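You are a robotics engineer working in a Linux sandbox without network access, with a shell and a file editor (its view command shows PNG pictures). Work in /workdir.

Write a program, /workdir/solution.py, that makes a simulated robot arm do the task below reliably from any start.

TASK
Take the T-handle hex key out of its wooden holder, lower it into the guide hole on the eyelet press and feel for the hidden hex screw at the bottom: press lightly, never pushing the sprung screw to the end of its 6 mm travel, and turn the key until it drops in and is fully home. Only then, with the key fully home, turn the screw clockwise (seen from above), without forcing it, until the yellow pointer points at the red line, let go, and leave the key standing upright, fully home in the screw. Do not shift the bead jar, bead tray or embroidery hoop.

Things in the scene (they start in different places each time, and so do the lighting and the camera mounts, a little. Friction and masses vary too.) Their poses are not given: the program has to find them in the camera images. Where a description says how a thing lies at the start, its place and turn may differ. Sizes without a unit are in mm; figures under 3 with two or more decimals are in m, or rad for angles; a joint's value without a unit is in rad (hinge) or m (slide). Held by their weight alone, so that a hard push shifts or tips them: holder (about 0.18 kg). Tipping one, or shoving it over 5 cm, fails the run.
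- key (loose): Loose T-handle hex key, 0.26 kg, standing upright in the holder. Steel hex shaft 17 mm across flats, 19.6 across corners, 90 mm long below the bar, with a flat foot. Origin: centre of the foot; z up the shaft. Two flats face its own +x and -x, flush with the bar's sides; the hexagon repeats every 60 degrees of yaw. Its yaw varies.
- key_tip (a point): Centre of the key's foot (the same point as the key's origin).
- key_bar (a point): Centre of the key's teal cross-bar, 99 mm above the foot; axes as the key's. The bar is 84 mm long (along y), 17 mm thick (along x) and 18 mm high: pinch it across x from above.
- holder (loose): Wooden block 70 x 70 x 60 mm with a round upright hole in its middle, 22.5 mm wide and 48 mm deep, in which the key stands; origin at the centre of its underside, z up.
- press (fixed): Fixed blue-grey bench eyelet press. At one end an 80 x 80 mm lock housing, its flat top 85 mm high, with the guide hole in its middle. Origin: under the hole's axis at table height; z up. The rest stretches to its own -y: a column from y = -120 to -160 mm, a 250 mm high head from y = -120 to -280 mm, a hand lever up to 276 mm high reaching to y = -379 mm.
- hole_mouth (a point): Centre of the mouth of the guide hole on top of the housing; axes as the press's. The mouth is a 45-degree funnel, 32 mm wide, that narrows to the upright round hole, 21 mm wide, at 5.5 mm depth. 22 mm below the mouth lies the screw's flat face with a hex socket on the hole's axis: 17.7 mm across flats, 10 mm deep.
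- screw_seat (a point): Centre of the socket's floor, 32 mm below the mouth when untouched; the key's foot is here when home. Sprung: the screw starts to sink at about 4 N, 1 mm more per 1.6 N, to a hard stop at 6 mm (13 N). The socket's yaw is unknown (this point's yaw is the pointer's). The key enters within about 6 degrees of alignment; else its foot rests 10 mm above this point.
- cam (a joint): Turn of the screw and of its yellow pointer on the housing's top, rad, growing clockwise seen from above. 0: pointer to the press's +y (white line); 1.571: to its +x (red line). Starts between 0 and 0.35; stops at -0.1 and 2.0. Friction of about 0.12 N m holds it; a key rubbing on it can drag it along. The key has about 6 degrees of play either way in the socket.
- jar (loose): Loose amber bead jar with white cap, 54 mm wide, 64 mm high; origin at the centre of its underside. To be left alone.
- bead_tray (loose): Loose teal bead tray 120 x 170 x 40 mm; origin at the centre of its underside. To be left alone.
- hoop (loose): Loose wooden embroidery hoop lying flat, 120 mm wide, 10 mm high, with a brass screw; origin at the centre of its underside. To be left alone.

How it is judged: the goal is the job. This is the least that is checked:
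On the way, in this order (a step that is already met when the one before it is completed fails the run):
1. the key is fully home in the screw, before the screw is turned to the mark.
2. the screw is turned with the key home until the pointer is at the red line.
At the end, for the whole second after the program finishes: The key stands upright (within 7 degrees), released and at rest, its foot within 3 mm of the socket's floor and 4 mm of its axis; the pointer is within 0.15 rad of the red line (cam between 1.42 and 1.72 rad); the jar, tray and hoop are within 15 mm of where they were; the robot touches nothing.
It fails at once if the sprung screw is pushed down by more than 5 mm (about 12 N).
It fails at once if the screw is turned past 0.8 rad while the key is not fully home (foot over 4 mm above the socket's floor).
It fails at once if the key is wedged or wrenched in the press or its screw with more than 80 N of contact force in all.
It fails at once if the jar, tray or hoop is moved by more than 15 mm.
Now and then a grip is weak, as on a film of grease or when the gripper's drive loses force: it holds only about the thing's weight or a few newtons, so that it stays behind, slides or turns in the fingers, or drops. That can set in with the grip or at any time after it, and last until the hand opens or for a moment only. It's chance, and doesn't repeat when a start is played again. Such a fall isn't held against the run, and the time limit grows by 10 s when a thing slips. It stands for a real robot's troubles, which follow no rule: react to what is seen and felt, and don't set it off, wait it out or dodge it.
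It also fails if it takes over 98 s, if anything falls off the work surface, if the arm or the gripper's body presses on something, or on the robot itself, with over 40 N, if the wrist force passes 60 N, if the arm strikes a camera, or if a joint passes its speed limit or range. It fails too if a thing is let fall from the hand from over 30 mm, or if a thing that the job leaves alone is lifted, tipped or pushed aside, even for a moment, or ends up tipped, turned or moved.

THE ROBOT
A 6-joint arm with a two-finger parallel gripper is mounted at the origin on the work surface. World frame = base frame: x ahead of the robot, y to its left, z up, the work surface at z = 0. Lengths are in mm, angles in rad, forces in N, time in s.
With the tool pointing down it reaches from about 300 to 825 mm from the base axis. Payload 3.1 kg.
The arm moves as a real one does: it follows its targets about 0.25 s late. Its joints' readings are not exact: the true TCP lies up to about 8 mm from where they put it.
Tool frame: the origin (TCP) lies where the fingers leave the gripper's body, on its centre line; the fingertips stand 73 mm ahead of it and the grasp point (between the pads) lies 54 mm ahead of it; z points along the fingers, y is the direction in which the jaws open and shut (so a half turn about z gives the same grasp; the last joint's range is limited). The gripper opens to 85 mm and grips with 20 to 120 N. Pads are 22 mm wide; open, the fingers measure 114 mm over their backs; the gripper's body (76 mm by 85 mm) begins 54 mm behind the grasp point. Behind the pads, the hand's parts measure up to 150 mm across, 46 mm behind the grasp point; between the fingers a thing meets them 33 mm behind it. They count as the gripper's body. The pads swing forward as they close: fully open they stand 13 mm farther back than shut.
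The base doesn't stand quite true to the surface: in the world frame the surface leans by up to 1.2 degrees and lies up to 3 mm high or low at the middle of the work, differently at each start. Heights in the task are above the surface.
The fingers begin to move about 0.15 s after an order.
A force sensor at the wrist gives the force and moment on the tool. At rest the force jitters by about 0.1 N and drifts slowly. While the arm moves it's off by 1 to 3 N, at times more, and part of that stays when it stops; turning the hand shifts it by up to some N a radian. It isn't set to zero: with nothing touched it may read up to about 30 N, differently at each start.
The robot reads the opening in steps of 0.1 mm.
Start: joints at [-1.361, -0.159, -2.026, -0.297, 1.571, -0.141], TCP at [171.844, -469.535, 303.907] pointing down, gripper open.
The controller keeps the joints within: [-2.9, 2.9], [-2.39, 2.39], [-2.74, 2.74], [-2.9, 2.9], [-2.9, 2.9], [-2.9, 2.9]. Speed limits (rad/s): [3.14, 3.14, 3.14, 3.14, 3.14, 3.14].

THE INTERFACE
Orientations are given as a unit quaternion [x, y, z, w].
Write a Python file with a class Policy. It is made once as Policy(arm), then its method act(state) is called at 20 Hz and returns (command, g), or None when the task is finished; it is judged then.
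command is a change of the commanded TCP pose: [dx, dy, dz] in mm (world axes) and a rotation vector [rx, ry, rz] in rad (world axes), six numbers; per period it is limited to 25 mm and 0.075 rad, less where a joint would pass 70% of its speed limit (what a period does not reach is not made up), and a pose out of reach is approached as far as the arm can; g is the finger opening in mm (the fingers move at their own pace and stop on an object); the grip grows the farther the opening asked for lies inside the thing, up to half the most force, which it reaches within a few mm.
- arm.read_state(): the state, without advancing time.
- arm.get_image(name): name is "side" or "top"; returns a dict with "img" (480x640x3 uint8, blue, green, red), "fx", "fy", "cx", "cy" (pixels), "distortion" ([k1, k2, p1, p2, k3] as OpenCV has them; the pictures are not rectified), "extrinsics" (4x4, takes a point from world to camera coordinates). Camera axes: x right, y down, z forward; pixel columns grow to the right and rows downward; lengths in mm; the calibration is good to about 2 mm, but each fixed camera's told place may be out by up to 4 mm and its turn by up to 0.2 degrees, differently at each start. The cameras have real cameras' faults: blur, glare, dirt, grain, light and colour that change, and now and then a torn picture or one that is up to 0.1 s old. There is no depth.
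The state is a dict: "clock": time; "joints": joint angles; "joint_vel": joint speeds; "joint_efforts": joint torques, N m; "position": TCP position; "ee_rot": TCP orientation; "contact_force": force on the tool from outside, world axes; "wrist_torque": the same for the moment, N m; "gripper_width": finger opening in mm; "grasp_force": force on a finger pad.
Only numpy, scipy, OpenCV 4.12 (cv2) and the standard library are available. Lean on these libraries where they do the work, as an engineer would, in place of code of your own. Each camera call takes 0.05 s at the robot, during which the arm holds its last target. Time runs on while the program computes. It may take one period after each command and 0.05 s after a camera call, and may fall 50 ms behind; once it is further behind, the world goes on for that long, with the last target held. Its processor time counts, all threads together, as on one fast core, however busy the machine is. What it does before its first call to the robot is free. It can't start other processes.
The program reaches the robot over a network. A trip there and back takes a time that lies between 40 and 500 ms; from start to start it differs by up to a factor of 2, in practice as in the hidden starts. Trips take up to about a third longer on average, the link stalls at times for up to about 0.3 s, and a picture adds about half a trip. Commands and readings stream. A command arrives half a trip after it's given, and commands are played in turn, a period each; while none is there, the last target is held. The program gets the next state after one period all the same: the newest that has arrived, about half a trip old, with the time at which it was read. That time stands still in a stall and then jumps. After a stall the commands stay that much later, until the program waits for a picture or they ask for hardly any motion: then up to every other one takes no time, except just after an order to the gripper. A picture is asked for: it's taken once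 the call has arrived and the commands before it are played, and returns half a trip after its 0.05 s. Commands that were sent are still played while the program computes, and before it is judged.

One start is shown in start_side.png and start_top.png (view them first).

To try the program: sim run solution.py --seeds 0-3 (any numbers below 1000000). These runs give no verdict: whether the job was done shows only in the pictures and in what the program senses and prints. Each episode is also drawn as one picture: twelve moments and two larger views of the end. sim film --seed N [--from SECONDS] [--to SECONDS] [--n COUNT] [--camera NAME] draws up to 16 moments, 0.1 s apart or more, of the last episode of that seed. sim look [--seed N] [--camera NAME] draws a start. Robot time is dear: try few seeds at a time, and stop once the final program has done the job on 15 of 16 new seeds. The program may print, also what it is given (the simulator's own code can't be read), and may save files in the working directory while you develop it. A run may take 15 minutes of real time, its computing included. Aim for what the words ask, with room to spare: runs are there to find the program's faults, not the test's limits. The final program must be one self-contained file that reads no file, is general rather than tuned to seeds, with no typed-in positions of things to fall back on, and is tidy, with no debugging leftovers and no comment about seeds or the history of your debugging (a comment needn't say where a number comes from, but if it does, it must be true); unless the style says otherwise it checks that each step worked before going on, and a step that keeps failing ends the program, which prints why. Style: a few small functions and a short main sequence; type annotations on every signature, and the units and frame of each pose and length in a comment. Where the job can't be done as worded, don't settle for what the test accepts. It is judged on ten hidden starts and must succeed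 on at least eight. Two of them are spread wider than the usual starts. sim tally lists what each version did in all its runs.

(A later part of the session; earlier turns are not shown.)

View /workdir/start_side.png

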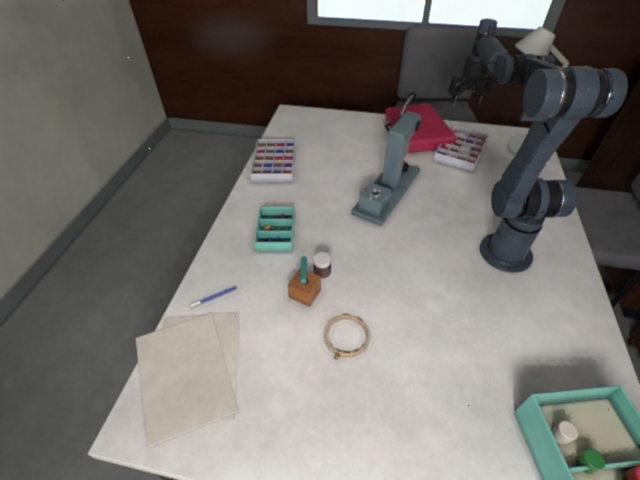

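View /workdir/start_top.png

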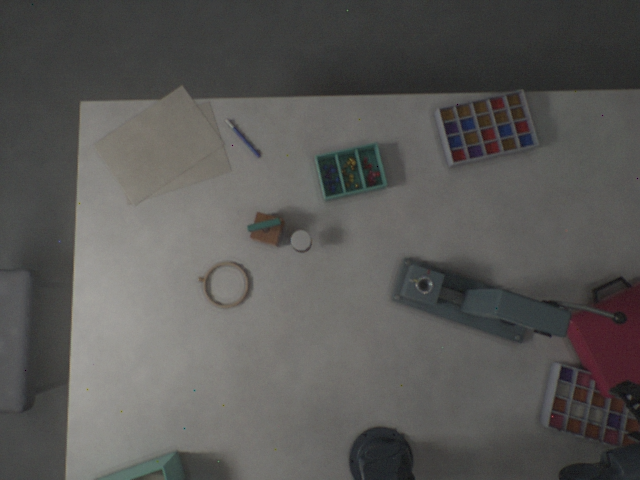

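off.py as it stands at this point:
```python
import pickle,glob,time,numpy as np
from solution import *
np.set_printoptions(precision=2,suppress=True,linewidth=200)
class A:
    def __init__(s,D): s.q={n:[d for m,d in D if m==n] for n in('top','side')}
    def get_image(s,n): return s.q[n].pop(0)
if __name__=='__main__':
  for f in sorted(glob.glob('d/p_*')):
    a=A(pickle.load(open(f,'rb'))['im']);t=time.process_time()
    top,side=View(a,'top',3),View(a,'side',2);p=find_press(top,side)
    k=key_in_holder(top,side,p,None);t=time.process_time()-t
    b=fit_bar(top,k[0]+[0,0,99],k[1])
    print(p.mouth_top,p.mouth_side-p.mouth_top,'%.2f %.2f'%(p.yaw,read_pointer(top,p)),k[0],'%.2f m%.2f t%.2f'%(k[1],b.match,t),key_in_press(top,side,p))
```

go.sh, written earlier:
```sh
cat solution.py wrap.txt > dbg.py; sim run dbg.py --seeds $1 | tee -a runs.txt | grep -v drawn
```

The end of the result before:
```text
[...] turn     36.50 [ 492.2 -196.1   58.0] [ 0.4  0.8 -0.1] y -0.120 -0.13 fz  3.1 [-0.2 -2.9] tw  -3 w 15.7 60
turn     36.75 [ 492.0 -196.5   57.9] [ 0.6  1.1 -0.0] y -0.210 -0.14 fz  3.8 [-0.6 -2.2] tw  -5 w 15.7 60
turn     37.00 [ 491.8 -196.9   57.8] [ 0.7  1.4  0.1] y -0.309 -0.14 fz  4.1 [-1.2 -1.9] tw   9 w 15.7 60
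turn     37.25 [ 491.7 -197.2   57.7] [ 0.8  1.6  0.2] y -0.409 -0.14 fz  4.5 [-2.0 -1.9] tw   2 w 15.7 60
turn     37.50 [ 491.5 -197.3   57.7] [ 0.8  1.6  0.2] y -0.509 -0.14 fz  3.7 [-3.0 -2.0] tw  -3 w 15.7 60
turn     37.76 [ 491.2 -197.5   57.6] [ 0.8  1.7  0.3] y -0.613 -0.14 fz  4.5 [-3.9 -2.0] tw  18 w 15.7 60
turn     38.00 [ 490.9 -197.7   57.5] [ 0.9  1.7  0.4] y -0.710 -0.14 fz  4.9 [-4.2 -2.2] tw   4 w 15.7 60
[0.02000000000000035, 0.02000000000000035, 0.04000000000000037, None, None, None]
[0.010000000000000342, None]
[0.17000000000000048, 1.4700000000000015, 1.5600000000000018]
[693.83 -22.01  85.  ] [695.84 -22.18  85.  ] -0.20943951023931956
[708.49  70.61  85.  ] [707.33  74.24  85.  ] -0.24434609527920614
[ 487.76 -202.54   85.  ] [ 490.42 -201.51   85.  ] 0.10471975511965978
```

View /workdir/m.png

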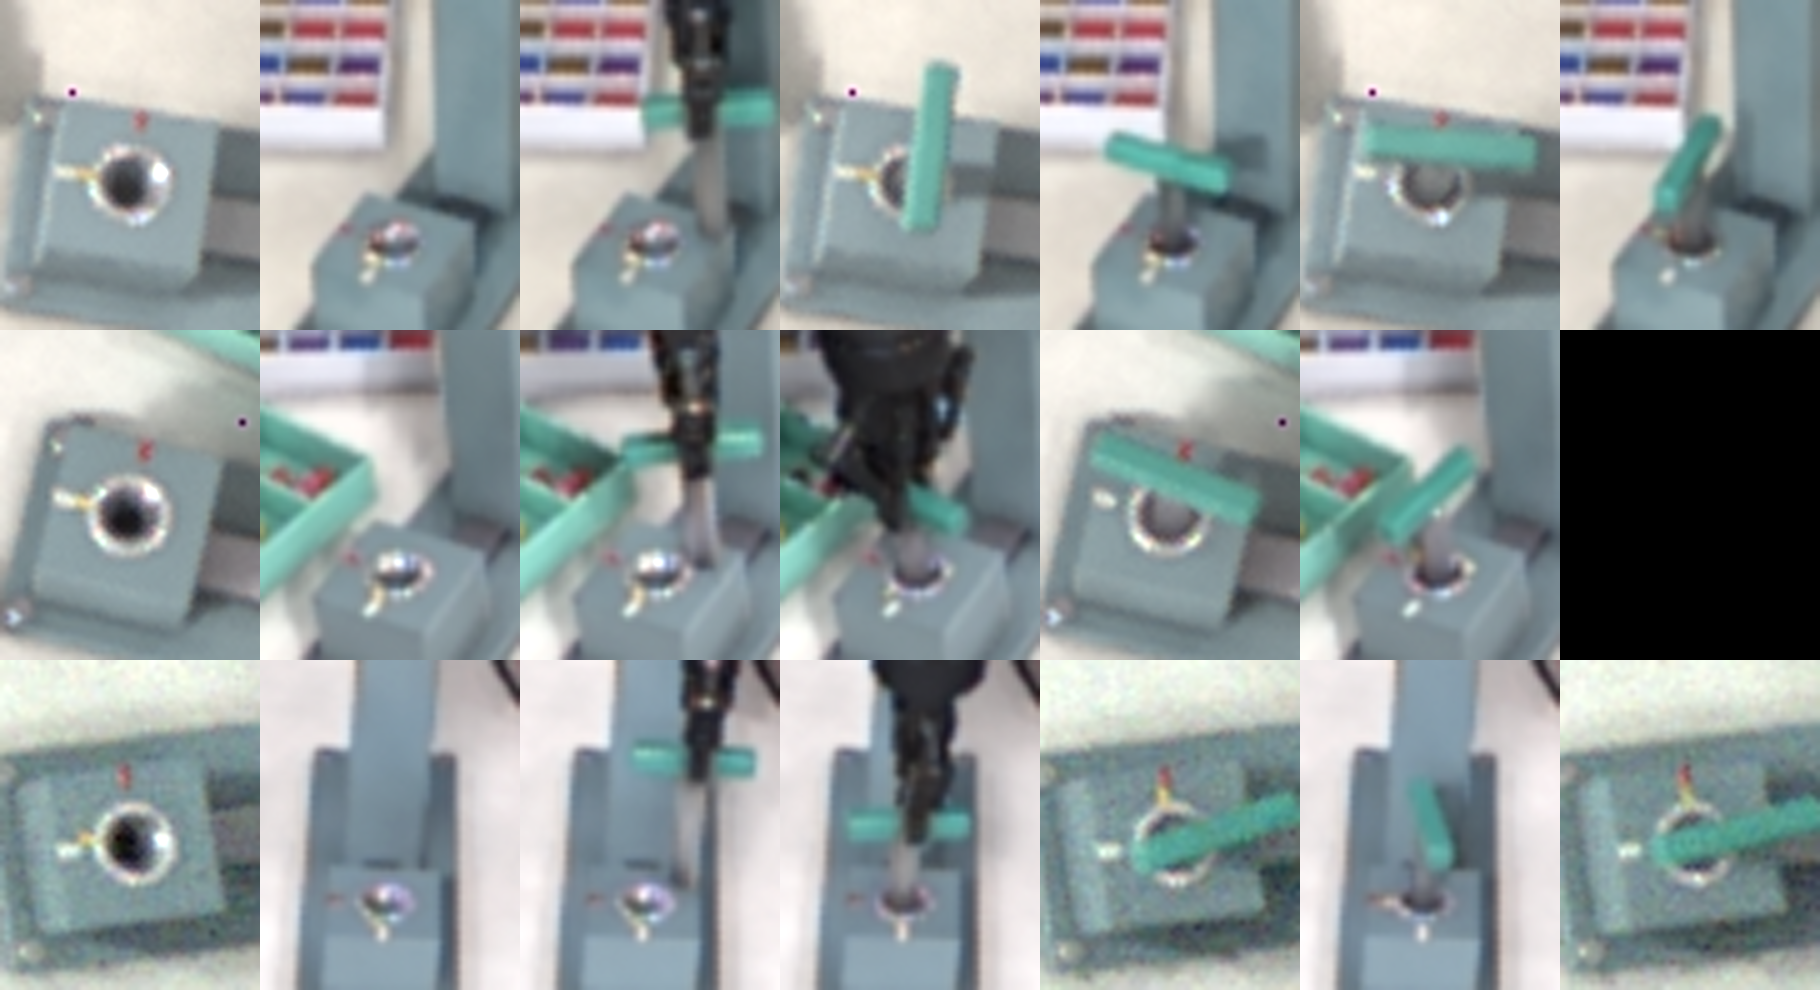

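```bash
cd /workdir; cat > yl.py <<'E'
import pickle,itertools,glob
from off import *
cams = np.arange(-0.4, 2.3, 0.01)
def f(t,p):
    rays = np.stack([np.sin(cams), np.cos(cams), 0 * cams], -1) @ about_z(p.yaw).T
    y=t.sample(t.yellow,p.mouth_top + UP + rays[:, None] * np.arange(22.0, 28.1)[:, None])
    pr=cv2.GaussianBlur(np.maximum(y,0).mean(1),(0,0),6).ravel();c=cams[pr.argmax()];o=read_pointer(t,p)
    return '%s>%.2f(%.3f/%.3f)'%('%.2f'%o if o is not None else 'None',c,pr.max(),pr[abs(cams-c)>.4].max())
for fn in sorted(glob.glob('d/r_*'))[12:]:
    L,P=pickle.load(open(fn,'rb'))
    G=[(k,[(c,d) for _,c,d in g]) for k,g in itertools.groupby(P,lambda x:x[0])]
    a=A(G[0][1]);top,side=View(a,'top',3),View(a,'side',2);p=find_press(top,side)
    print(int(p.mouth_top[0]),*[f(View(A(g),'top',3),p) for k,g in G if g[0][0]=='top'])
for fn in sorted(glob.glob('d/p_*'))[12:]:
    a=A(pickle.load(open(fn,'rb'))['im']);top,side=View(a,'top',3),View(a,'side',2);print(f(top,find_press(top,side)),end=' ')
E
python3 yl.py
```

```text
621 0.31>0.31(0.146/0.000) 1.54>1.54(0.131/0.000)
441 0.12>0.12(0.083/0.000) 1.59>1.59(0.091/0.000)
505 0.30>0.30(0.091/0.000) 1.56>1.56(0.086/0.000)
555 0.06>0.06(0.136/0.000) 1.56>1.56(0.106/0.000)
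472 0.33>0.33(0.117/0.000) 1.47>1.47(0.130/0.000) 1.57>1.57(0.113/0.000)
440 0.07>0.07(0.159/0.000) 1.55>1.55(0.177/0.000)
622 0.34>0.34(0.149/0.000) 0.34>0.34(0.134/0.000)
547 0.06>0.06(0.149/0.000) 1.53>1.53(0.123/0.000)
521 0.19>0.19(0.158/0.000) 1.40>1.40(0.143/0.000) 1.55>1.55(0.139/0.000)
472 0.33>0.33(0.117/0.000) 1.59>1.59(0.106/0.000)
521 0.19>0.19(0.158/0.000) 1.56>1.56(0.142/0.000)
622 0.34>0.34(0.149/0.000) 1.57>1.57(0.128/0.000)
555 0.06>0.06(0.136/0.000) 0.06>0.06(0.129/0.000) 1.55>1.55(0.108/0.000)
622 0.34>0.34(0.149/0.000) 0.34>0.34(0.153/0.000) 1.53>1.53(0.131/0.000)
567 0.26>0.26(0.142/0.000) 0.25>0.25(0.135/0.000) None>-0.40(0.000/0.000) None>-0.40(0.000/0.000) None>-0.40(0.000/0.000) None>1.62(0.000/0.000)
622 0.34>0.34(0.149/0.000) 0.33>0.33(0.139/0.000) 1.56>1.56(0.135/0.000)
567 0.26>0.26(0.142/0.000) 0.25>0.25(0.150/0.000) 1.56>1.56(0.130/0.000)
556 0.25>0.25(0.120/0.000) 1.55>1.55(0.135/0.000)
543 0.15>0.15(0.135/0.000) 1.52>1.52(0.159/0.000)
480 0.01>0.01(0.162/0.000) 1.55>1.55(0.162/0.000)
505 0.20>0.20(0.066/0.000) 1.58>1.58(0.075/0.000)
579 0.02>0.02(0.124/0.000) 1.57>1.57(0.065/0.000)
570 0.33>0.33(0.112/0.000) 1.55>1.55(0.052/0.000)
622 0.34>0.34(0.149/0.000) 1.58>1.58(0.105/0.000)
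584 0.15>0.15(0.100/0.000) 1.56>1.56(0.093/0.000)
505 0.20>0.20(0.066/0.000) 1.58>1.58(0.076/0.000)
579 0.02>0.02(0.124/0.000) 0.02>0.02(0.108/0.000) 1.57>1.57(0.065/0.000)
526 0.13>0.13(0.099/0.001) 1.53>1.53(0.176/0.000)
708 0.01>0.01(0.138/0.000) None>-0.40(0.000/0.000)
487 0.17>0.17(0.133/0.000) 1.47>1.47(0.132/0.000) 1.56>1.56(0.101/0.000)
693 0.02>0.02(0.108/0.000) 0.02>0.01(0.096/0.000) 0.04>-0.40(0.000/0.000) None>-0.40(0.000/0.000) None>-0.40(0.000/0.000) None>-0.40(0.000/0.000)
0.23>0.23(0.130/0.000) 0.16>0.16(0.160/0.000) -0.01>0.00(0.084/0.000) 0.31>0.31(0.151/0.000) 0.28>0.28(0.172/0.000) 0.05>0.05(0.111/0.000) 0.09>0.09(0.156/0.000) 0.06>0.06(0.102/0.000) 0.01>0.01(0.115/0.000) 0.07>0.07(0.194/0.000) 0.31>0.31(0.127/0.000) 0.01>0.02(0.082/0.000) 0.20>0.20(0.144/0.000) 0.38>0.38(0.109/0.000) 0.17>0.17(0.155/0.000) 0.01>0.01(0.135/0.000) 0.14>0.14(0.106/0.001) 0.20>0.20(0.091/0.000) 0.02>0.02(0.109/0.000) 0.01>0.01(0.139/0.000) 0.19>0.18(0.134/0.000) 0.19>0.19(0.117/0.000) 0.26>0.26(0.139/0.000) 0.30>0.30(0.035/0.000)
```

```bash
cd /workdir && cat -n solution.py
```

```bash
cd /workdir && cat ed.py go.sh wrap.txt; tail -30 runs.txt
```

```text
     1	"""Take the hex key from its holder, seat it in the press's hidden screw and turn that to the red line.
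     2	
     3	Units: mm, rad, N, N m, s. Positions are in the world (robot base) frame unless a comment says
     4	otherwise; yaws run anticlockwise about world z. The key frame has its origin at the key's foot,
     5	z up the shaft and x along the bar. Steps that move the arm are generators of arm commands.
     6	"""
     7	from __future__ import annotations
     8	
     9	from collections import deque
    10	from dataclasses import dataclass
    11	from itertools import product
    12	from typing import Any, Generator
    13	
    14	import cv2
    15	import numpy as np
    16	from scipy.optimize import least_squares
    17	from scipy.spatial.transform import Rotation
    18	
    19	Vec = np.ndarray
    20	Steps = Generator[Vec, None, Any]
    21	
    22	PERIOD = 0.05  # s
    23	UP = np.array([0.0, 0.0, 1.0])
    24	START_TCP = np.array([171.844, -469.535, 303.907])  # mm, the controller's first target
    25	START_YAW = -1.220  # rad, of the tool's x axis at the start
    26	
    27	BAR_HALF = np.array([41.5, 8.0, 8.5])  # mm, half sizes of the bar's rounded outline, key frame
    28	FINGERS_HALF = np.array([12.5, 20.0, 35.0])  # mm, half sizes of a box around the shut fingers, tool frame
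    29	BAR_Z = 99.0  # mm, centre of the bar above the foot
    30	REACH = 55.0  # mm, from the TCP to the centre of a gripped bar
    31	KEY_WEIGHT = 2.55  # N
    32	HOLDER_FLOOR = 12.0  # mm above the table
    33	MOUTH_Z = 85.0  # mm above the table
    34	FACE_DEPTH, HOME_DEPTH = 22.0, 32.0  # mm below the mouth: the screw's face, the socket's floor
    35	PLAY = 0.21  # rad, of the key in the socket, from flank to flank
    36	RED_LINE = np.pi / 2  # rad of cam
    37	
    38	TRAVEL_Z = 235.0  # mm, foot height at which the empty hand clears the press's lever
    39	CARRY_Z = MOUTH_Z + 35.0  # mm, foot height at which the key clears holder, jar and housing
    40	PARK_SWING = 0.35  # rad about the base, which takes the arm out of the cameras' way
    41	OPEN, SHUT = 56.0, 5.0  # mm, finger openings
    42	FOOT_LEVER = 0.26  # m, from the force sensor to the key's foot
    43	PRESSING = 5.5  # N, a little over the screw's preload
    44	HELD_BIAS = 3.8  # mm, by which the fit puts a held bar too near the side camera, on average
    45	LAST_TRY = 81.0  # s, after which no further try is begun
    46	FIRM_GRIP = 45.0  # N on a pad; a sound grip gives about 60
    47	
    48	
    49	class Failure(Exception):
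    50	    """The job cannot go on."""
    51	
    52	
    53	class Setback(Exception):
    54	    """A step went wrong, but the hand may safely let go, look and try again."""
    55	
    56	
    57	# ---------------------------------------------------------------- seeing
    58	
    59	def about_z(yaw: float) -> Vec:
    60	    return Rotation.from_rotvec(yaw * UP).as_matrix()
    61	
    62	
    63	def level_grid(origin: Vec, yaw: float, xs: Vec, ys: Vec) -> Vec:
    64	    """World points of a level grid; xs, ys are mm in the frame at origin, turned by yaw."""
    65	    x, y = np.meshgrid(xs, ys, indexing="ij")
    66	    return np.stack([x, y, 0 * x], -1) @ about_z(yaw).T + origin
    67	
    68	
    69	def work_area(z: float) -> Vec:
    70	    """World points, 2 mm apart at height z (mm), that cover the arm's reach over the table."""
    71	    return level_grid(z * UP, 0.0, np.arange(250, 860, 2.0), np.arange(-420, 500, 2.0))
    72	
    73	
    74	class View:
    75	    """The mean of some pictures from one camera, as colour maps relative to the table's white."""
    76	
    77	    def __init__(self, arm: Any, name: str, count: int) -> None:
    78	        shots = [arm.get_image(name) for _ in range(count)]
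    79	        self.cam = shots[0]
    80	        self.rot, self.shift = self.cam["extrinsics"][:3, :3], self.cam["extrinsics"][:3, 3]
    81	        self.eye = -self.rot.T @ self.shift  # mm, the camera's place
    82	        img = np.mean([shot["img"] for shot in shots], axis=0, dtype=np.float32)
    83	        table = self.sample(img, work_area(0.0)[::5, ::5]).reshape(-1, 3)
    84	        unclipped = table[(table.sum(1) >= np.percentile(table.sum(1), 30)) & (table.max(1) < 250)]
    85	        blue, green, red = cv2.split(img / np.median(unclipped if len(unclipped) > 200 else table, axis=0))
    86	        self.grey = (blue + green + red) / 3
    87	        self.teal = green - 0.35 * red - 0.65 * blue  # about zero on grey, wood and the press
    88	        self.warm, self.red, self.yellow = red - blue, red - green, np.minimum(red, green) - blue
    89	
    90	    def project(self, points: Vec) -> Vec:
    91	        """Pixels of world points (mm). Written out because cv2.projectPoints is slow on large grids."""
    92	        k1, k2, p1, p2, k3 = self.cam["distortion"]
    93	        local = points @ self.rot.T + self.shift
    94	        x, y = local[..., 0] / local[..., 2], local[..., 1] / local[..., 2]
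    95	        r2 = x * x + y * y
    96	        radial = 1 + r2 * (k1 + r2 * (k2 + r2 * k3))
    97	        u = x * radial + 2 * p1 * x * y + p2 * (r2 + 2 * x * x)
    98	        v = y * radial + 2 * p2 * x * y + p1 * (r2 + 2 * y * y)
    99	        return np.stack([self.cam["fx"] * u + self.cam["cx"], self.cam["fy"] * v + self.cam["cy"]], -1)
   100	
   101	    def sample(self, channel: Vec, points: Vec) -> Vec:
   102	        """A colour map's values at a grid of world points (mm)."""
   103	        pixels = self.project(points).astype(np.float32)
   104	        return cv2.remap(channel, pixels, None, cv2.INTER_CUBIC, borderMode=cv2.BORDER_REPLICATE)
   105	
   106	    def at_height(self, point: Vec, z: float) -> Vec:
   107	        """The world point at height z (mm) that lies on the line of sight through point (mm)."""
   108	        return self.eye + (point - self.eye) * (z - self.eye[2]) / (point[2] - self.eye[2])
   109	
   110	    def broadside(self, point: Vec) -> float:
   111	        """The yaw (rad) at which a bar at point (mm) lies square to the line of sight."""
   112	        return float(np.arctan2(point[0] - self.eye[0], self.eye[1] - point[1]))
   113	
   114	
   115	def peak(score: Vec) -> tuple[int, ...]:
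   116	    return np.unravel_index(score.argmax(), score.shape)
   117	
   118	
   119	def find_hole(top: View) -> Vec:
   120	    """Rough centre of the mouth (mm): a dark disc in a bright ring."""
   121	    area = work_area(MOUTH_Z)
   122	    radius = np.hypot(*np.mgrid[-36:37:2, -36:37:2])
   123	    pattern = cv2.GaussianBlur(np.select([radius < 12, radius < 21], [-1.0, 0.7]).astype(np.float32), (0, 0), 1)
   124	    score = cv2.matchTemplate(top.sample(top.grey, area), pattern, cv2.TM_CCOEFF_NORMED)
   125	    if score.max() < 0.45:
   126	        raise Failure("the guide hole is not to be seen")
   127	    return area[18:, 18:][peak(score)]
   128	
   129	
   130	def line_score(view: View, mouths: Vec, yaw: float) -> Vec:
   131	    """How well the white and red lines show for a grid of places of the mouth (mm) and a press at yaw (rad)."""
   132	    x, y, _ = about_z(yaw).T
   133	    score = np.ones(mouths.shape[:2])
   134	    for channel, along, across in ((view.grey, y, x), (view.red, x, y)):
   135	        ridge = sum(sign * view.sample(channel, mouths + r * along + s * across)
   136	                    for r in (31.5, 34.5, 37.5) for s, sign in ((-9, -1), (-1.5, 1), (1.5, 1), (9, -1)))
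   137	        score *= np.maximum(ridge, 0)
   138	    return score
   139	
   140	
   141	def find_press_yaw(top: View, mouth: Vec) -> float:
   142	    """The press's yaw (rad): roughly from the lines on the housing, then from its long edges."""
   143	    nearby = level_grid(mouth, 0.0, np.arange(-2.0, 2.1), np.arange(-2.0, 2.1))
   144	    rough = max(np.radians(np.arange(-180, 180, 4)), key=lambda yaw: line_score(top, nearby, yaw).max())
   145	
   146	    def sharpness(yaw: float) -> float:
   147	        strip = level_grid(mouth, yaw, np.arange(-85, 86, 1.5), np.arange(-200, 50, 3.0))
   148	        return np.square(np.diff(top.sample(top.grey, strip).mean(1))).sum()
   149	
   150	    return max(rough + np.radians(np.arange(-12, 12.1, 0.5)), key=sharpness)
   151	
   152	
   153	def centre_on_lines(view: View, guess: Vec, yaw: float, reach: float) -> Vec:
   154	    """Where the white and red lines point to (mm), within reach (mm) of guess: the mouth in this view."""
   155	    offsets = np.arange(-reach, reach + 0.1, 0.25)
   156	    candidates = level_grid(guess, yaw, offsets, offsets)
   157	    score = line_score(view, candidates, yaw)
   158	    if score.max() <= 0:
   159	        raise Failure("the lines on the lock housing are not to be seen")
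   160	    return candidates[peak(score)]
   161	
   162	
   163	@dataclass
   164	class Press:
   165	    """The press as the cameras see it; each has its own calibration error, hence its own mouth (mm)."""
   166	    yaw: float  # rad
   167	    mouth_top: Vec
   168	    mouth_side: Vec
   169	    backdrop: Vec  # the side camera's teal map without the key at the press
   170	    facing: float  # rad, the yaw at which a bar over the mouth lies square to the side camera
   171	    cam: float = 0.17  # rad, the screw's turn as last seen or felt; at first the middle of its starting range
   172	
   173	
   174	def find_press(top: View, side: View) -> Press:
   175	    rough = find_hole(top)
   176	    yaw = find_press_yaw(top, rough)
   177	    mouth = centre_on_lines(top, rough, yaw, 5.0)
   178	    return Press(yaw, mouth, centre_on_lines(side, mouth, yaw, 18.0), side.teal, side.broadside(mouth))
   179	
   180	
   181	def read_pointer(top: View, press: Press) -> float | None:
   182	    """The cam angle (rad), or None if the pointer is hidden."""
   183	    cams = np.arange(-0.4, 2.3, 0.01)
   184	    rays = np.stack([np.sin(cams), np.cos(cams), 0 * cams], -1) @ about_z(press.yaw).T
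   185	    yellow = top.sample(top.yellow, press.mouth_top + UP + rays[:, None] * np.arange(22.0, 28.1)[:, None])
   186	    profile = cv2.GaussianBlur(np.maximum(yellow - np.percentile(yellow, 60), 0).mean(1), (0, 0), 6).ravel()
   187	    return float(cams[profile.argmax()]) if profile.max() > 0.08 else None
   188	
   189	
   190	def find_bar(top: View, area: Vec, weight: Vec, on_wood: bool) -> tuple[Vec, float]:
   191	    """Rough centre (mm) and yaw (rad) of a teal bar among the weighted world points of area."""
   192	    teal, warm = top.sample(top.teal, area), top.sample(top.warm, area)
   193	    x, y = np.mgrid[-56:57:2, -56:57:2]
   194	    yaws, scores = np.arange(0, np.pi, np.pi / 18), []
   195	    for yaw in yaws:
   196	        u, v = abs(x * np.cos(yaw) + y * np.sin(yaw)), abs(y * np.cos(yaw) - x * np.sin(yaw))
   197	        masks = (u < 42) & (v < 8.5), (u < 54) & (v < 20) & ((u > 44) | (v > 11)), (u < 25) & (v > 11) & (v < 28)
   198	        bar, rim, flanks = (mask / mask.sum() for mask in masks)
   199	        score = weight * np.maximum(cv2.filter2D(teal, -1, bar - rim), 0)
   200	        scores.append(score * np.maximum(cv2.filter2D(warm, -1, flanks - bar), 0) if on_wood else score)
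   201	    best, row, col = peak(np.array(scores))
   202	    return area[row, col], yaws[best]
   203	
   204	
   205	def silhouette(view: View, pixels: Vec, centre: Vec, axes: Vec, half: Vec) -> Vec:
   206	    """How far each pixel is covered, 0 to 1, by a box with this centre (mm), axes and half sizes (mm)."""
   207	    corners = view.project(centre + (np.array(list(product((-1, 1), repeat=3))) * half) @ axes.T)
   208	    hull = corners[cv2.convexHull(corners.astype(np.float32), returnPoints=False).ravel()]
   209	    edges = np.roll(hull, -1, 0) - hull
   210	    inward = edges[:, ::-1] * [-1, 1] / np.linalg.norm(edges, axis=1, keepdims=True)
   211	    return 0.5 + 0.5 * np.tanh((pixels @ inward.T - (hull * inward).sum(1)).min(1))
   212	
   213	
   214	@dataclass
   215	class Bar:
   216	    centre: Vec  # mm, on the line of sight to the bar's centre
   217	    yaw: float  # rad
   218	    tilt: float  # rad, about the key frame's y
   219	    grip: float  # mm, where the fingers are along the key frame's x
   220	    match: float  # 0 to 1, the share of the teal around it that the fit explains
   221	
   222	
   223	def fit_bar(view: View, guess: Vec, yaw: float, backdrop: Vec | None = None, hand_tilt: float | None = None) -> Bar:
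   224	    """Fit the bar's outline near guess (mm): its yaw or, in a hand with hand_tilt (rad), its tilt and grip."""
   225	    held = hand_tilt is not None
   226	    col, row = view.project(guess).round().astype(int)
   227	    rows, cols = np.mgrid[row - 22:row + 23, col - 24:col + 25].reshape(2, -1)
   228	    rows, cols = rows.clip(0, view.teal.shape[0] - 1), cols.clip(0, view.teal.shape[1] - 1)
   229	    pixels, seen = np.stack([cols, rows], -1).astype(float), view.teal[rows, cols]
   230	    behind = 0 * seen if backdrop is None else backdrop[rows, cols]
   231	    hand_axes = Rotation.from_euler("ZY", [yaw, hand_tilt or 0.0]).as_matrix()
   232	    near = np.sign(hand_axes[:2, 0] @ (view.eye - guess)[:2])  # which end of the bar is in front of the fingers
   233	
   234	    def misfit(p: Vec) -> Vec:  # p: shift in the picture's plane (mm), angle (deg), grip (mm), colour
   235	        centre, angle = guess + p[:2] @ view.rot[:2], np.radians(p[2])
   236	        axes = Rotation.from_euler("ZY", [yaw, angle] if held else [yaw + angle, 0]).as_matrix()
   237	        bar = silhouette(view, pixels, centre, axes, BAR_HALF)
   238	        drawn = bar * p[4] + (1 - bar) * behind
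   239	        if held:
   240	            pads = centre + p[3] * axes[:, 0]
   241	            fingers = silhouette(view, pixels, pads + 15 * hand_axes[:, 2], hand_axes, FINGERS_HALF)
   242	            in_front = bar * silhouette(view, pixels, pads + near * 44 * axes[:, 0], axes, BAR_HALF - [12, 0, 0])
   243	            drawn *= 1 - fingers * (1 - in_front)
   244	        return drawn - seen
   245	
   246	    colour = max(np.percentile(seen - behind, 98), 0.02)
   247	    starts = [np.array([u, v, 0, 0, colour]) for u, v in product(np.arange(-18.0, 19.0, 6.0), repeat=2)]
   248	    start = min(starts, key=lambda p: np.square(misfit(p)).sum())
   249	    p = least_squares(misfit, start, x_scale=[1, 1, 1, 1, 0.02], loss="soft_l1", f_scale=colour / 2, max_nfev=20).x
   250	    centre, angle = guess + p[:2] @ view.rot[:2], np.radians(p[2])
   251	    close = silhouette(view, pixels, centre, hand_axes, BAR_HALF + 10) > 0.5
   252	    left, whole = (np.square(misfit(q)[close]).sum() for q in (p, p * [1, 1, 1, 1, 0]))
   253	    match = 1 - left / whole if p[4] > 0.03 and whole > 0 else 0.0
   254	    return Bar(centre, yaw if held else yaw + angle, angle if held else 0.0, p[3], match)
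   255	
   256	
   257	def within(area: Vec, point: Vec, radius: float) -> Vec:
   258	    """Which world points of area lie within radius (mm) of the upright through point (mm)."""
< truncated lines 259-438 >
... = opening
   439	    for _ in range(40):
   440	        yield hand.command()
   441	        if abs(hand.state["gripper_width"] - opening) < 13:
   442	            break
   443	    yield from pause(hand, 0.25)
   444	
   445	
   446	# ---------------------------------------------------------------- the steps of the job
   447	
   448	def reach_for(hand: Hand, foot: Vec, yaw: float) -> Steps:
   449	    """Bring the open hand down around the bar of the key that stands with this foot (mm) and yaw (rad)."""
   450	    yield from move(hand, np.r_[hand.foot[:2], TRAVEL_Z], hand.yaw, 200)
   451	    yield from move(hand, np.r_[foot[:2], TRAVEL_Z], yaw, 330)
   452	    yield from move(hand, foot + 45 * UP, yaw, 200)
   453	    yield from arrive(hand, 4.0)
   454	    yield from move(hand, foot, yaw, 70)
   455	    yield from arrive(hand, 1.2)
   456	    yield from tare(hand)
   457	    hand.zero[2] -= KEY_WEIGHT
   458	
   459	
   460	def pinch(hand: Hand, lift: float) -> Steps:
   461	    """Grip the bar and lift the key by so many mm; if the grip is weak, set it down and grip afresh."""
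   462	    foot = hand.foot
   463	    for _ in range(3):
   464	        yield from fingers(hand, SHUT)
   465	        hand.check_held()
   466	        if lift and hand.state["grasp_force"] > FIRM_GRIP:
   467	            yield from move(hand, foot + lift * UP, hand.yaw, 60)
   468	            yield from arrive(hand, lift / 2)
   469	        hand.slipped = hand.state["grasp_force"] < FIRM_GRIP
   470	        if not hand.slipped:
   471	            return
   472	        hand.check_held()
   473	        yield from move(hand, foot + 3 * UP * (hand.foot[2] > foot[2]), hand.yaw, 60)
   474	        yield from arrive(hand, 4.0)
   475	        yield from fingers(hand, OPEN)
   476	        yield from move(hand, foot, hand.yaw, 60)
   477	    raise Setback("the grip stays weak")
   478	
   479	
   480	def take_key(hand: Hand, foot: Vec, yaw: float) -> Steps:
   481	    """Draw the key, standing with this foot (mm) and yaw (rad), out of its holder."""
   482	    yield from reach_for(hand, foot, nearest_yaw(yaw, azimuth_of(foot) - 0.8))
   483	    yield from pinch(hand, lift=25.0)
   484	    yield from move(hand, np.r_[foot[:2], CARRY_Z], hand.yaw, 90)
   485	    yield from arrive(hand, 20.0)
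   486	    hand.check_held()
   487	
   488	
   489	def touch_housing(hand: Hand, spot: Vec, yaw: float) -> Steps:
   490	    """Stand the key on the housing's top at spot (mm), with this yaw (rad)."""
   491	    yield from move(hand, np.r_[spot[:2], CARRY_Z], yaw, 180)
   492	    hand.check_held()
   493	    yield from move(hand, spot + 15 * UP, yaw, 45)
   494	    yield from arrive(hand, 1.2)
   495	    yield from tare(hand)
   496	    for _ in range(240):
   497	        hand.check_held()
   498	        if hand.wrench()[2] > 1.8:
   499	            yield from pause(hand, 0.5)
   500	            return
   501	        bear_down(hand, spot[2] - 20)
   502	        yield hand.command()
   503	    raise Failure("the key's foot does not meet the housing")
   504	
   505	
   506	@dataclass
   507	class Hole:
   508	    """The guide hole as the arm knows it."""
   509	    mouth: Vec  # mm, the arm's reading of the foot when that is at the mouth's centre
   510	    to_side: Vec  # mm, from the arm's reading of the bar to where the side camera sees it
   511	    yaw: float  # rad, at which the key goes in; it leaves the wrist room to search and to turn
   512	    was_home: bool = False
   513	
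   514	
   515	def gauge(arm: Any, hand: Hand, press: Press) -> Steps:
   516	    """Measure how the key lies in the hand and return the Hole.
   517	
   518	    Touching the housing gives the height; a side picture of the bar then gives the rest.
   519	    """
   520	    spot = press.mouth_top + about_z(press.yaw) @ [-27.0, -20.0, 0.0]
   521	    for _ in range(3):
   522	        yield from touch_housing(hand, spot, press.facing)
   523	        side = View(arm, "side", 2)
   524	        yield from pause(hand, 0.1)
   525	        guess = spot + press.mouth_side - press.mouth_top + BAR_Z * UP
   526	        bar = fit_bar(side, guess, press.facing, press.backdrop, hand.tilt)
   527	        askew = abs(bar.tilt) > (0.08 if hand.slipped else 0.2)  # rad; shadows can feign a small tilt
   528	        if bar.match > 0.3:
   529	            hand.set_grip(bar.grip, hand.tilt - bar.tilt * askew)
   530	        to_side = side.at_height(bar.centre, MOUTH_Z + BAR_Z) - BAR_Z * UP - hand.foot_now()
   531	        yield from move(hand, hand.foot + 22 * UP, hand.yaw, 50)
   532	        yield from pause(hand, 0.3)
   533	        if bar.match > 0.3 and not askew:
   534	            mouth = press.mouth_side - to_side + HELD_BIAS * about_z(press.facing)[:, 1]
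   535	            return Hole(mouth, to_side, azimuth_of(mouth) + 0.65)
   536	    raise Failure("the key does not show upright in the hand")
   537	
   538	
   539	def feel_into_funnel(hand: Hand, mouth_z: float) -> Steps:
   540	    """Lower the key; returns whether its foot got past the funnel below mouth_z (mm)."""
   541	    depths = deque(maxlen=70)
   542	    while len(depths) < depths.maxlen or depths[-1] - depths[0] > 0.5:
   543	        hand.check_held()
   544	        depths.append(mouth_z - hand.foot_now()[2])
   545	        if depths[-1] > 11:
   546	            return True
   547	        bear_down(hand, mouth_z - 16)
   548	        give_way(hand)
   549	        yield hand.command()
   550	    return False
   551	
   552	
   553	def enter_guide(hand: Hand, hole: Hole) -> Steps:
   554	    """Put the key into the guide hole; if it lands on the rim, lift it and try a little to the side."""
   555	    yaw = hole.yaw
   556	    for aside in ((0, 0, 0), (0, 7, 0), (0, -7, 0), (7, 0, 0), (-7, 0, 0)):  # mm
   557	        yield from move(hand, hole.mouth + aside + 16 * UP, yaw, 60)
   558	        yield from move(hand, hole.mouth + aside + 3 * UP, yaw, 40)
   559	        yield from arrive(hand, 1.0)
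   560	        yield from tare(hand)
   561	        if (yield from feel_into_funnel(hand, hole.mouth[2])):
   562	            return
   563	        yield from move(hand, np.r_[hand.foot[:2], hole.mouth[2] + 16], yaw, 25)
   564	    raise Failure("the key does not enter the guide hole")
   565	
   566	
   567	def retake_key(hand: Hand, hole: Hole, key: Standing, home: bool) -> Steps:
   568	    """Grip the key that stands in the guide hole; if it leans along its bar, which the pads cannot right, tilt it up."""
   569	    yaw = nearest_yaw(key.yaw, hand.yaw + PARK_SWING)
   570	    foot = hole.mouth - (HOME_DEPTH if home else FACE_DEPTH) * UP
   571	    along = about_z(yaw)[:, 0]
   572	    lean = 0.0 if home else key.lean @ along  # mm
   573	    yield from reach_for(hand, foot + lean * along, yaw)
   574	    yield from pinch(hand, lift=0.0)
   575	    if not home:
   576	        hand.set_grip(0.0, -lean / BAR_Z)
   577	        yield from move(hand, foot + 6 * UP, yaw, 10)
   578	        yield from pause(hand, 0.7)
   579	
   580	
   581	def seat(hand: Hand, hole: Hole) -> Steps:
   582	    """Press lightly and swing the key to and fro until it has dropped in and rests on the socket's floor."""
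   583	    way, hold_yaw = -1.0, hand.yaw  # the sense of the swing, and the yaw (rad) to keep between swings
   584	    resting, patience = 0, 4  # periods for which the foot has pressed, and must have before a swing
   585	    landing, face = 0.0, None  # mm, depths at which the foot last began to press, and pressed on the face
   586	    while hand.state["clock"] < LAST_TRY + 3:
   587	        hand.check_held()
   588	        hand.check_gentle(most_push=10.5)
   589	        if hand.wrench()[2] > 8.7:  # sticking joints have let the hand sink: lift off and come down anew
   590	            yield from move(hand, np.r_[hand.foot[:2], hand.foot_now()[2] + 9], hand.yaw, 45)
   591	            yield from pause(hand, 0.7)
   592	            resting, hold_yaw = 0, hand.yaw
   593	        hole.mouth[:2] = hand.foot_now()[:2]
   594	        depth, pressing = hole.mouth[2] - hand.foot_now()[2], hand.wrench()[2] > 3.8
   595	        if resting > patience and (not pressing or way * (hand.twist(ago=10) - hand.twist()) > 0.075):
   596	            # It has dropped in or met a flank: back off, or it would hang on the flank and drag the screw.
   597	            way, hold_yaw, resting, patience = -way, hand.yaw_now() - way * 0.03, 0, 20
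   598	        resting, landing = (resting + 1, landing) if pressing else (0, depth)
   599	        if depth > HOME_DEPTH + 3.8 or (landing > FACE_DEPTH - 3 and depth > landing + 4.5):
   600	            raise Setback("the key slides in the fingers")
   601	        low_enough = depth > (HOME_DEPTH - 2.5 if face is None else face + 7.5)
   602	        if low_enough and resting > 6:
   603	            return
   604	        if resting > patience and not low_enough:
   605	            face = depth if face is None and resting > 14 else face
   606	            if not hole.yaw - 1.2 < hand.yaw <= hole.yaw:
   607	                way = np.sign(hole.yaw - 0.6 - hand.yaw)
   608	            hand.yaw += way * 0.22 * PERIOD * (way * (hand.yaw - hand.yaw_now()) < 0.11)
   609	            hold_yaw = hand.yaw
   610	        hand.yaw += np.clip(hold_yaw - hand.yaw, -0.04, 0.04)
   611	        bear_down(hand, hole.mouth[2] - HOME_DEPTH - 4.5, hurry=2.0 if depth < FACE_DEPTH - 9 else 0.0)
   612	        give_way(hand)
   613	        yield hand.command()
   614	    raise Setback("the key does not go home")
   615	
   616	
   617	def check_home(arm: Any, hand: Hand, hole: Hole, press: Press) -> None:
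   618	    """See that the bar is as low as a key that is home has it: a slip in the fingers can fool the feel."""
   619	    side = View(arm, "side", 2)
   620	    home = hole.mouth + hole.to_side + (BAR_Z - HOME_DEPTH) * UP
   621	    bar = fit_bar(side, home, hand.yaw_now(), press.backdrop, hand.tilt)
   622	    rise = (side.project(bar.centre) - side.project(home))[1] / (side.project(home + UP) - side.project(home))[1]
   623	    if bar.match < 0.2 or rise > 4.0:
   624	        raise Setback("the key does not show as home")
   625	
   626	
   627	def turn(hand: Hand, hole: Hole, press: Press) -> Steps:
   628	    """Ease off the spring, take up the play and turn the screw until its pointer is at the red line."""
   629	    first_cam, first_yaw = press.cam, hand.yaw_now()
   630	    way = np.sign(first_cam - RED_LINE)  # of the yaw, which runs against the cam
   631	    flank = first_yaw + way * PLAY / 2  # the yaw at which the screw begins to follow
   632	    sunk = max(hand.wrench()[2] - 4.0, 0.0) / 1.6  # mm, by the spring's rate
   633	    rest_z = min(hand.foot_now()[2] + sunk, hole.mouth[2] - HOME_DEPTH + 0.5)  # mm, the foot on the unpressed screw
   634	    yaws, loads = [], []
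   635	    for _ in range(300):
   636	        yaw = hand.yaw_now()
   637	        in_play = abs(yaw - first_yaw) < PLAY + 0.07
   638	        if in_play:
   639	            yaws.append(yaw)
   640	            loads.append(-way * hand.twist())
   641	            if max(loads) - min(loads) > 0.06:
   642	                flank = yaws[np.argmax(np.array(loads) > max(loads) - 0.045)]
   643	        press.cam = first_cam - way * max(way * (yaw - flank), 0.0)
   644	        goal = flank + first_cam - RED_LINE
   645	        if way * (goal - yaw) < 0.01:
   646	            return
   647	        hand.check_held()
   648	        hand.check_gentle(most_push=9.5)
   649	        step = (0.2 if in_play else 0.4) * PERIOD
   650	        hand.yaw += np.clip(goal - hand.yaw, -step, step)
   651	        if hand.foot[2] < rest_z + (2.0 if hand.wrench()[2] > 7.5 else 0.0):
   652	            hand.foot[2] += 2.0 * PERIOD
   653	        give_way(hand)
   654	        yield hand.command()
   655	    raise Setback("the hand does not finish the turn")
   656	
   657	
   658	def stand_back(hand: Hand) -> Steps:
   659	    """Let go, rise and swing out of both cameras' sight of the key."""
   660	    yield from fingers(hand, OPEN)
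   661	    hand.set_grip(0.0, 0.0)
   662	    yield from move(hand, np.r_[hand.foot[:2], TRAVEL_Z], hand.yaw, 170)
   663	    aside = about_z(-PARK_SWING)[:2, :2] @ hand.foot[:2] * min(1.0, 550 / np.linalg.norm(hand.foot[:2]))
   664	    yield from move(hand, np.r_[aside, TRAVEL_Z], hand.yaw - PARK_SWING, 280)
   665	    yield from arrive(hand, 25.0)
   666	
   667	
   668	def job(arm: Any, hand: Hand) -> Steps:
   669	    """Look, do what remains to be done, stand back and look again, until the pictures show the job done."""
   670	    top, side = View(arm, "top", 3), View(arm, "side", 2)
   671	    press, hole, foot = find_press(top, side), None, None
   672	    while True:
   673	        seen = read_pointer(top, press)
   674	        press.cam = press.cam if seen is None else seen
   675	        in_press = key_in_press(top, side, press) if hole else None
   676	        home = in_press is not None and in_press.depth > FACE_DEPTH + (2.5 if hole.was_home else 5.5)
   677	        if home and abs(press.cam - RED_LINE) < 0.075:
   678	            print(f"Done: the key is home and the pointer is {'felt' if seen is None else 'seen'} at {press.cam:.2f} rad.")
   679	            return
   680	        if hand.state["clock"] > LAST_TRY:
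   681	            raise Failure("there is no time for another try")
   682	        try:
   683	            if in_press:
   684	                yield from retake_key(hand, hole, in_press, home)
   685	            else:
   686	                foot, yaw = key_in_holder(top, side, press, foot)
   687	                yield from take_key(hand, foot, yaw)
   688	                hole = yield from gauge(arm, hand, press)
   689	                yield from enter_guide(hand, hole)
   690	            yield from seat(hand, hole)
   691	            if not home:
   692	                check_home(arm, hand, hole, press)
   693	            hole.was_home = True
   694	            if hand.slipped:
   695	                raise Setback("the grip has slipped, so the key may sit askew in it")
   696	            yield from turn(hand, hole, press)
   697	        except Setback as why:
   698	            print(f"Trying again: {why}.")
   699	        yield from stand_back(hand)
   700	        top, side = View(arm, "top", 3), View(arm, "side", 2)
   701	
   702	
   703	class Policy:
   704	    def __init__(self, arm: Any) -> None:
   705	        cv2.setNumThreads(1)
   706	        self.hand = Hand()
   707	        self.steps = job(arm, self.hand)
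   708	
   709	    def act(self, state: dict[str, Any]) -> tuple[Vec, float] | None:
   710	        self.hand.sense(state)
   711	        try:
   712	            command = next(self.steps, None)
   713	        except Failure as why:
   714	            print(f"Stopped: {why}.")
   715	            return None
   716	        return None if command is None else (command, self.hand.opening)
```

```text
s=open('solution.py').read()
def rep(a,b):
    global s
    assert s.count(a)==1,a
    s=s.replace(a,b)
def between(a,b,new):
    global s
    i=s.index(a);j=s.index(b,i);s=s[:i]+new+s[j:]
def save(): open('solution.py','w').write(s)
cat solution.py wrap.txt > dbg.py; sim run dbg.py --seeds $1 | tee -a runs.txt | grep -v drawn

import pickle as _pk, time as _tm, traceback as _tb
_P=Policy; _LOG=[]; _PICS=[]; _FITS=[]; _H=[]
_fb=fit_bar
def fit_bar(view,guess,yaw,backdrop=None,held=None):
    b=_fb(view,guess,yaw,backdrop,held)
    print(' fit',np.round(b.centre-guess,1),'yaw %.3f tilt %.1f grip %.1f match %.2f'%(b.yaw,np.degrees(b.tilt),b.grip,b.match));return b
class _Arm:
    def __init__(s,a): s.a=a
    def get_image(s,n):
        d=s.a.get_image(n);_PICS.append((len(_LOG),n,d));return d
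    def read_state(s): return s.a.read_state()
class Policy(_P):
    def __init__(s,arm): super().__init__(_Arm(arm))
    def act(s,st):
        try: r=super().act(st)
        except Exception: _tb.print_exc(); print(_tb.format_exc()); r=None
        g=s.steps;n=[]
        while g is not None and hasattr(g,'gi_code'): n.append(g.gi_code.co_name);g=g.gi_yieldfrom
        h=s.hand
        _LOG.append(dict(n=n[1:],st=st,foot=h.foot.copy(),yaw=h.yaw,fn=h.foot_now(),yn=h.yaw_now(),w=h.wrench(),sf=h.side_force(),tw=h.twist()-h.twist(10) if len(h.readings)>12 else 0,g=h.opening))
        if r is None:
            ins=[l for l in _LOG if l['n'][:1] in(['seat'],['turn'])]
            if ins: print('max fz %.1f side %.1f tw %.2f'%(max(l['w'][2] for l in ins),max(np.linalg.norm(l['sf']) for l in ins),max(abs(l['tw']) for l in ins)),'q6 %.2f'%max(abs(l['st']['joints'][5]) for l in _LOG))
            se=[l for l in _LOG if l['n'][:1]==['seat']]
            if se: print('seat %.1f-%.1f swing %.2f'%(se[0]['st']['clock'],se[-1]['st']['clock'],abs(np.diff([l['yaw'] for l in se])).sum()))
            tu=[l for l in _LOG if l['n'][:1]==['turn']]
            if tu: z=[l['fn'][2]-tu[0]['fn'][2] for l in tu];print('turn dz %.1f %.1f fz %.1f'%(min(z),max(z),max(l['w'][2] for l in tu)))
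            wk=[l['st']['clock'] for a,l in zip(_LOG,_LOG[20:]) if a['g']<10 and l['g']<10 and l['st']['grasp_force']<50]
            if wk: print('WEAK',wk[0],wk[-1])
            nm='%d'%(_tm.time_ns()//1000%10**11);print('log',nm)
            _pk.dump((_LOG,_PICS),open('/workdir/d/r_%s.pk'%nm,'wb'))
        return r
     fit [-0.3 -2.2 -0.1] yaw 1.201 tilt 0.0 grip -5.9 match 0.94
     fit [ 2.7  1.  -0.4] yaw 0.346 tilt 0.8 grip 1.5 match 0.91
     fit [ 0.8 -1.8  1.8] yaw -0.390 tilt -1.4 grip 19.4 match 0.60
     fit [0.4 0.6 0.1] yaw 1.177 tilt 0.0 grip -0.0 match 0.93
     fit [ 1.3  3.9 -3.3] yaw 1.108 tilt 0.0 grip 0.0 match 0.89
    Done: the key is home and the pointer is felt at 1.56 rad.
    max fz 8.7 side 7.1 tw 0.10 q6 2.21
    seat 26.7-44.2 swing 2.28
    turn dz -0.9 1.6 fz 8.2
    log 17965086133
seed 120: ran (56.1 s, 0.81 s of it while the program computed)
  peaks (forces smoothed over 0.04 s; joint_speed as a share of its limit): {'wrist_N': 12.77, 'joint_speed': 0.28}
  printed:
     fit [ 0.1  0.9 -0. ] yaw 0.942 tilt 0.0 grip 0.0 match 0.93
     fit [ 3.6 -3.4  3.9] yaw 0.071 tilt 0.1 grip -5.7 match 0.93
     fit [-0.6  1.1 -1.1] yaw 0.237 tilt -0.2 grip -5.3 match 0.94
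     fit [-0.   0.6 -0. ] yaw 1.875 tilt 0.0 grip 0.0 match 0.91
     fit [-0.2  2.3 -2.2] yaw 1.883 tilt 0.0 grip 0.0 match 0.94
     fit [-0.3  0.5 -0.1] yaw 1.796 tilt 0.0 grip 0.0 match 0.92
     fit [ 0.4  1.9 -1.7] yaw 1.802 tilt 0.0 grip 0.0 match 0.94
    Done: the key is home and the pointer is seen at 1.56 rad.
    max fz 7.4 side 7.6 tw 0.13 q6 0.96
    seat 26.8-48.6 swing 2.29
    turn dz -0.9 1.5 fz 7.2
    log 17973443544
seed 117 drawn, picture: /workdir/pics/film_81_117.png
seed 118 drawn, picture: /workdir/pics/film_81_118.png
seed 119 drawn, picture: /workdir/pics/film_81_119.png
seed 120 drawn, picture: /workdir/pics/film_81_120.png
4 run
```

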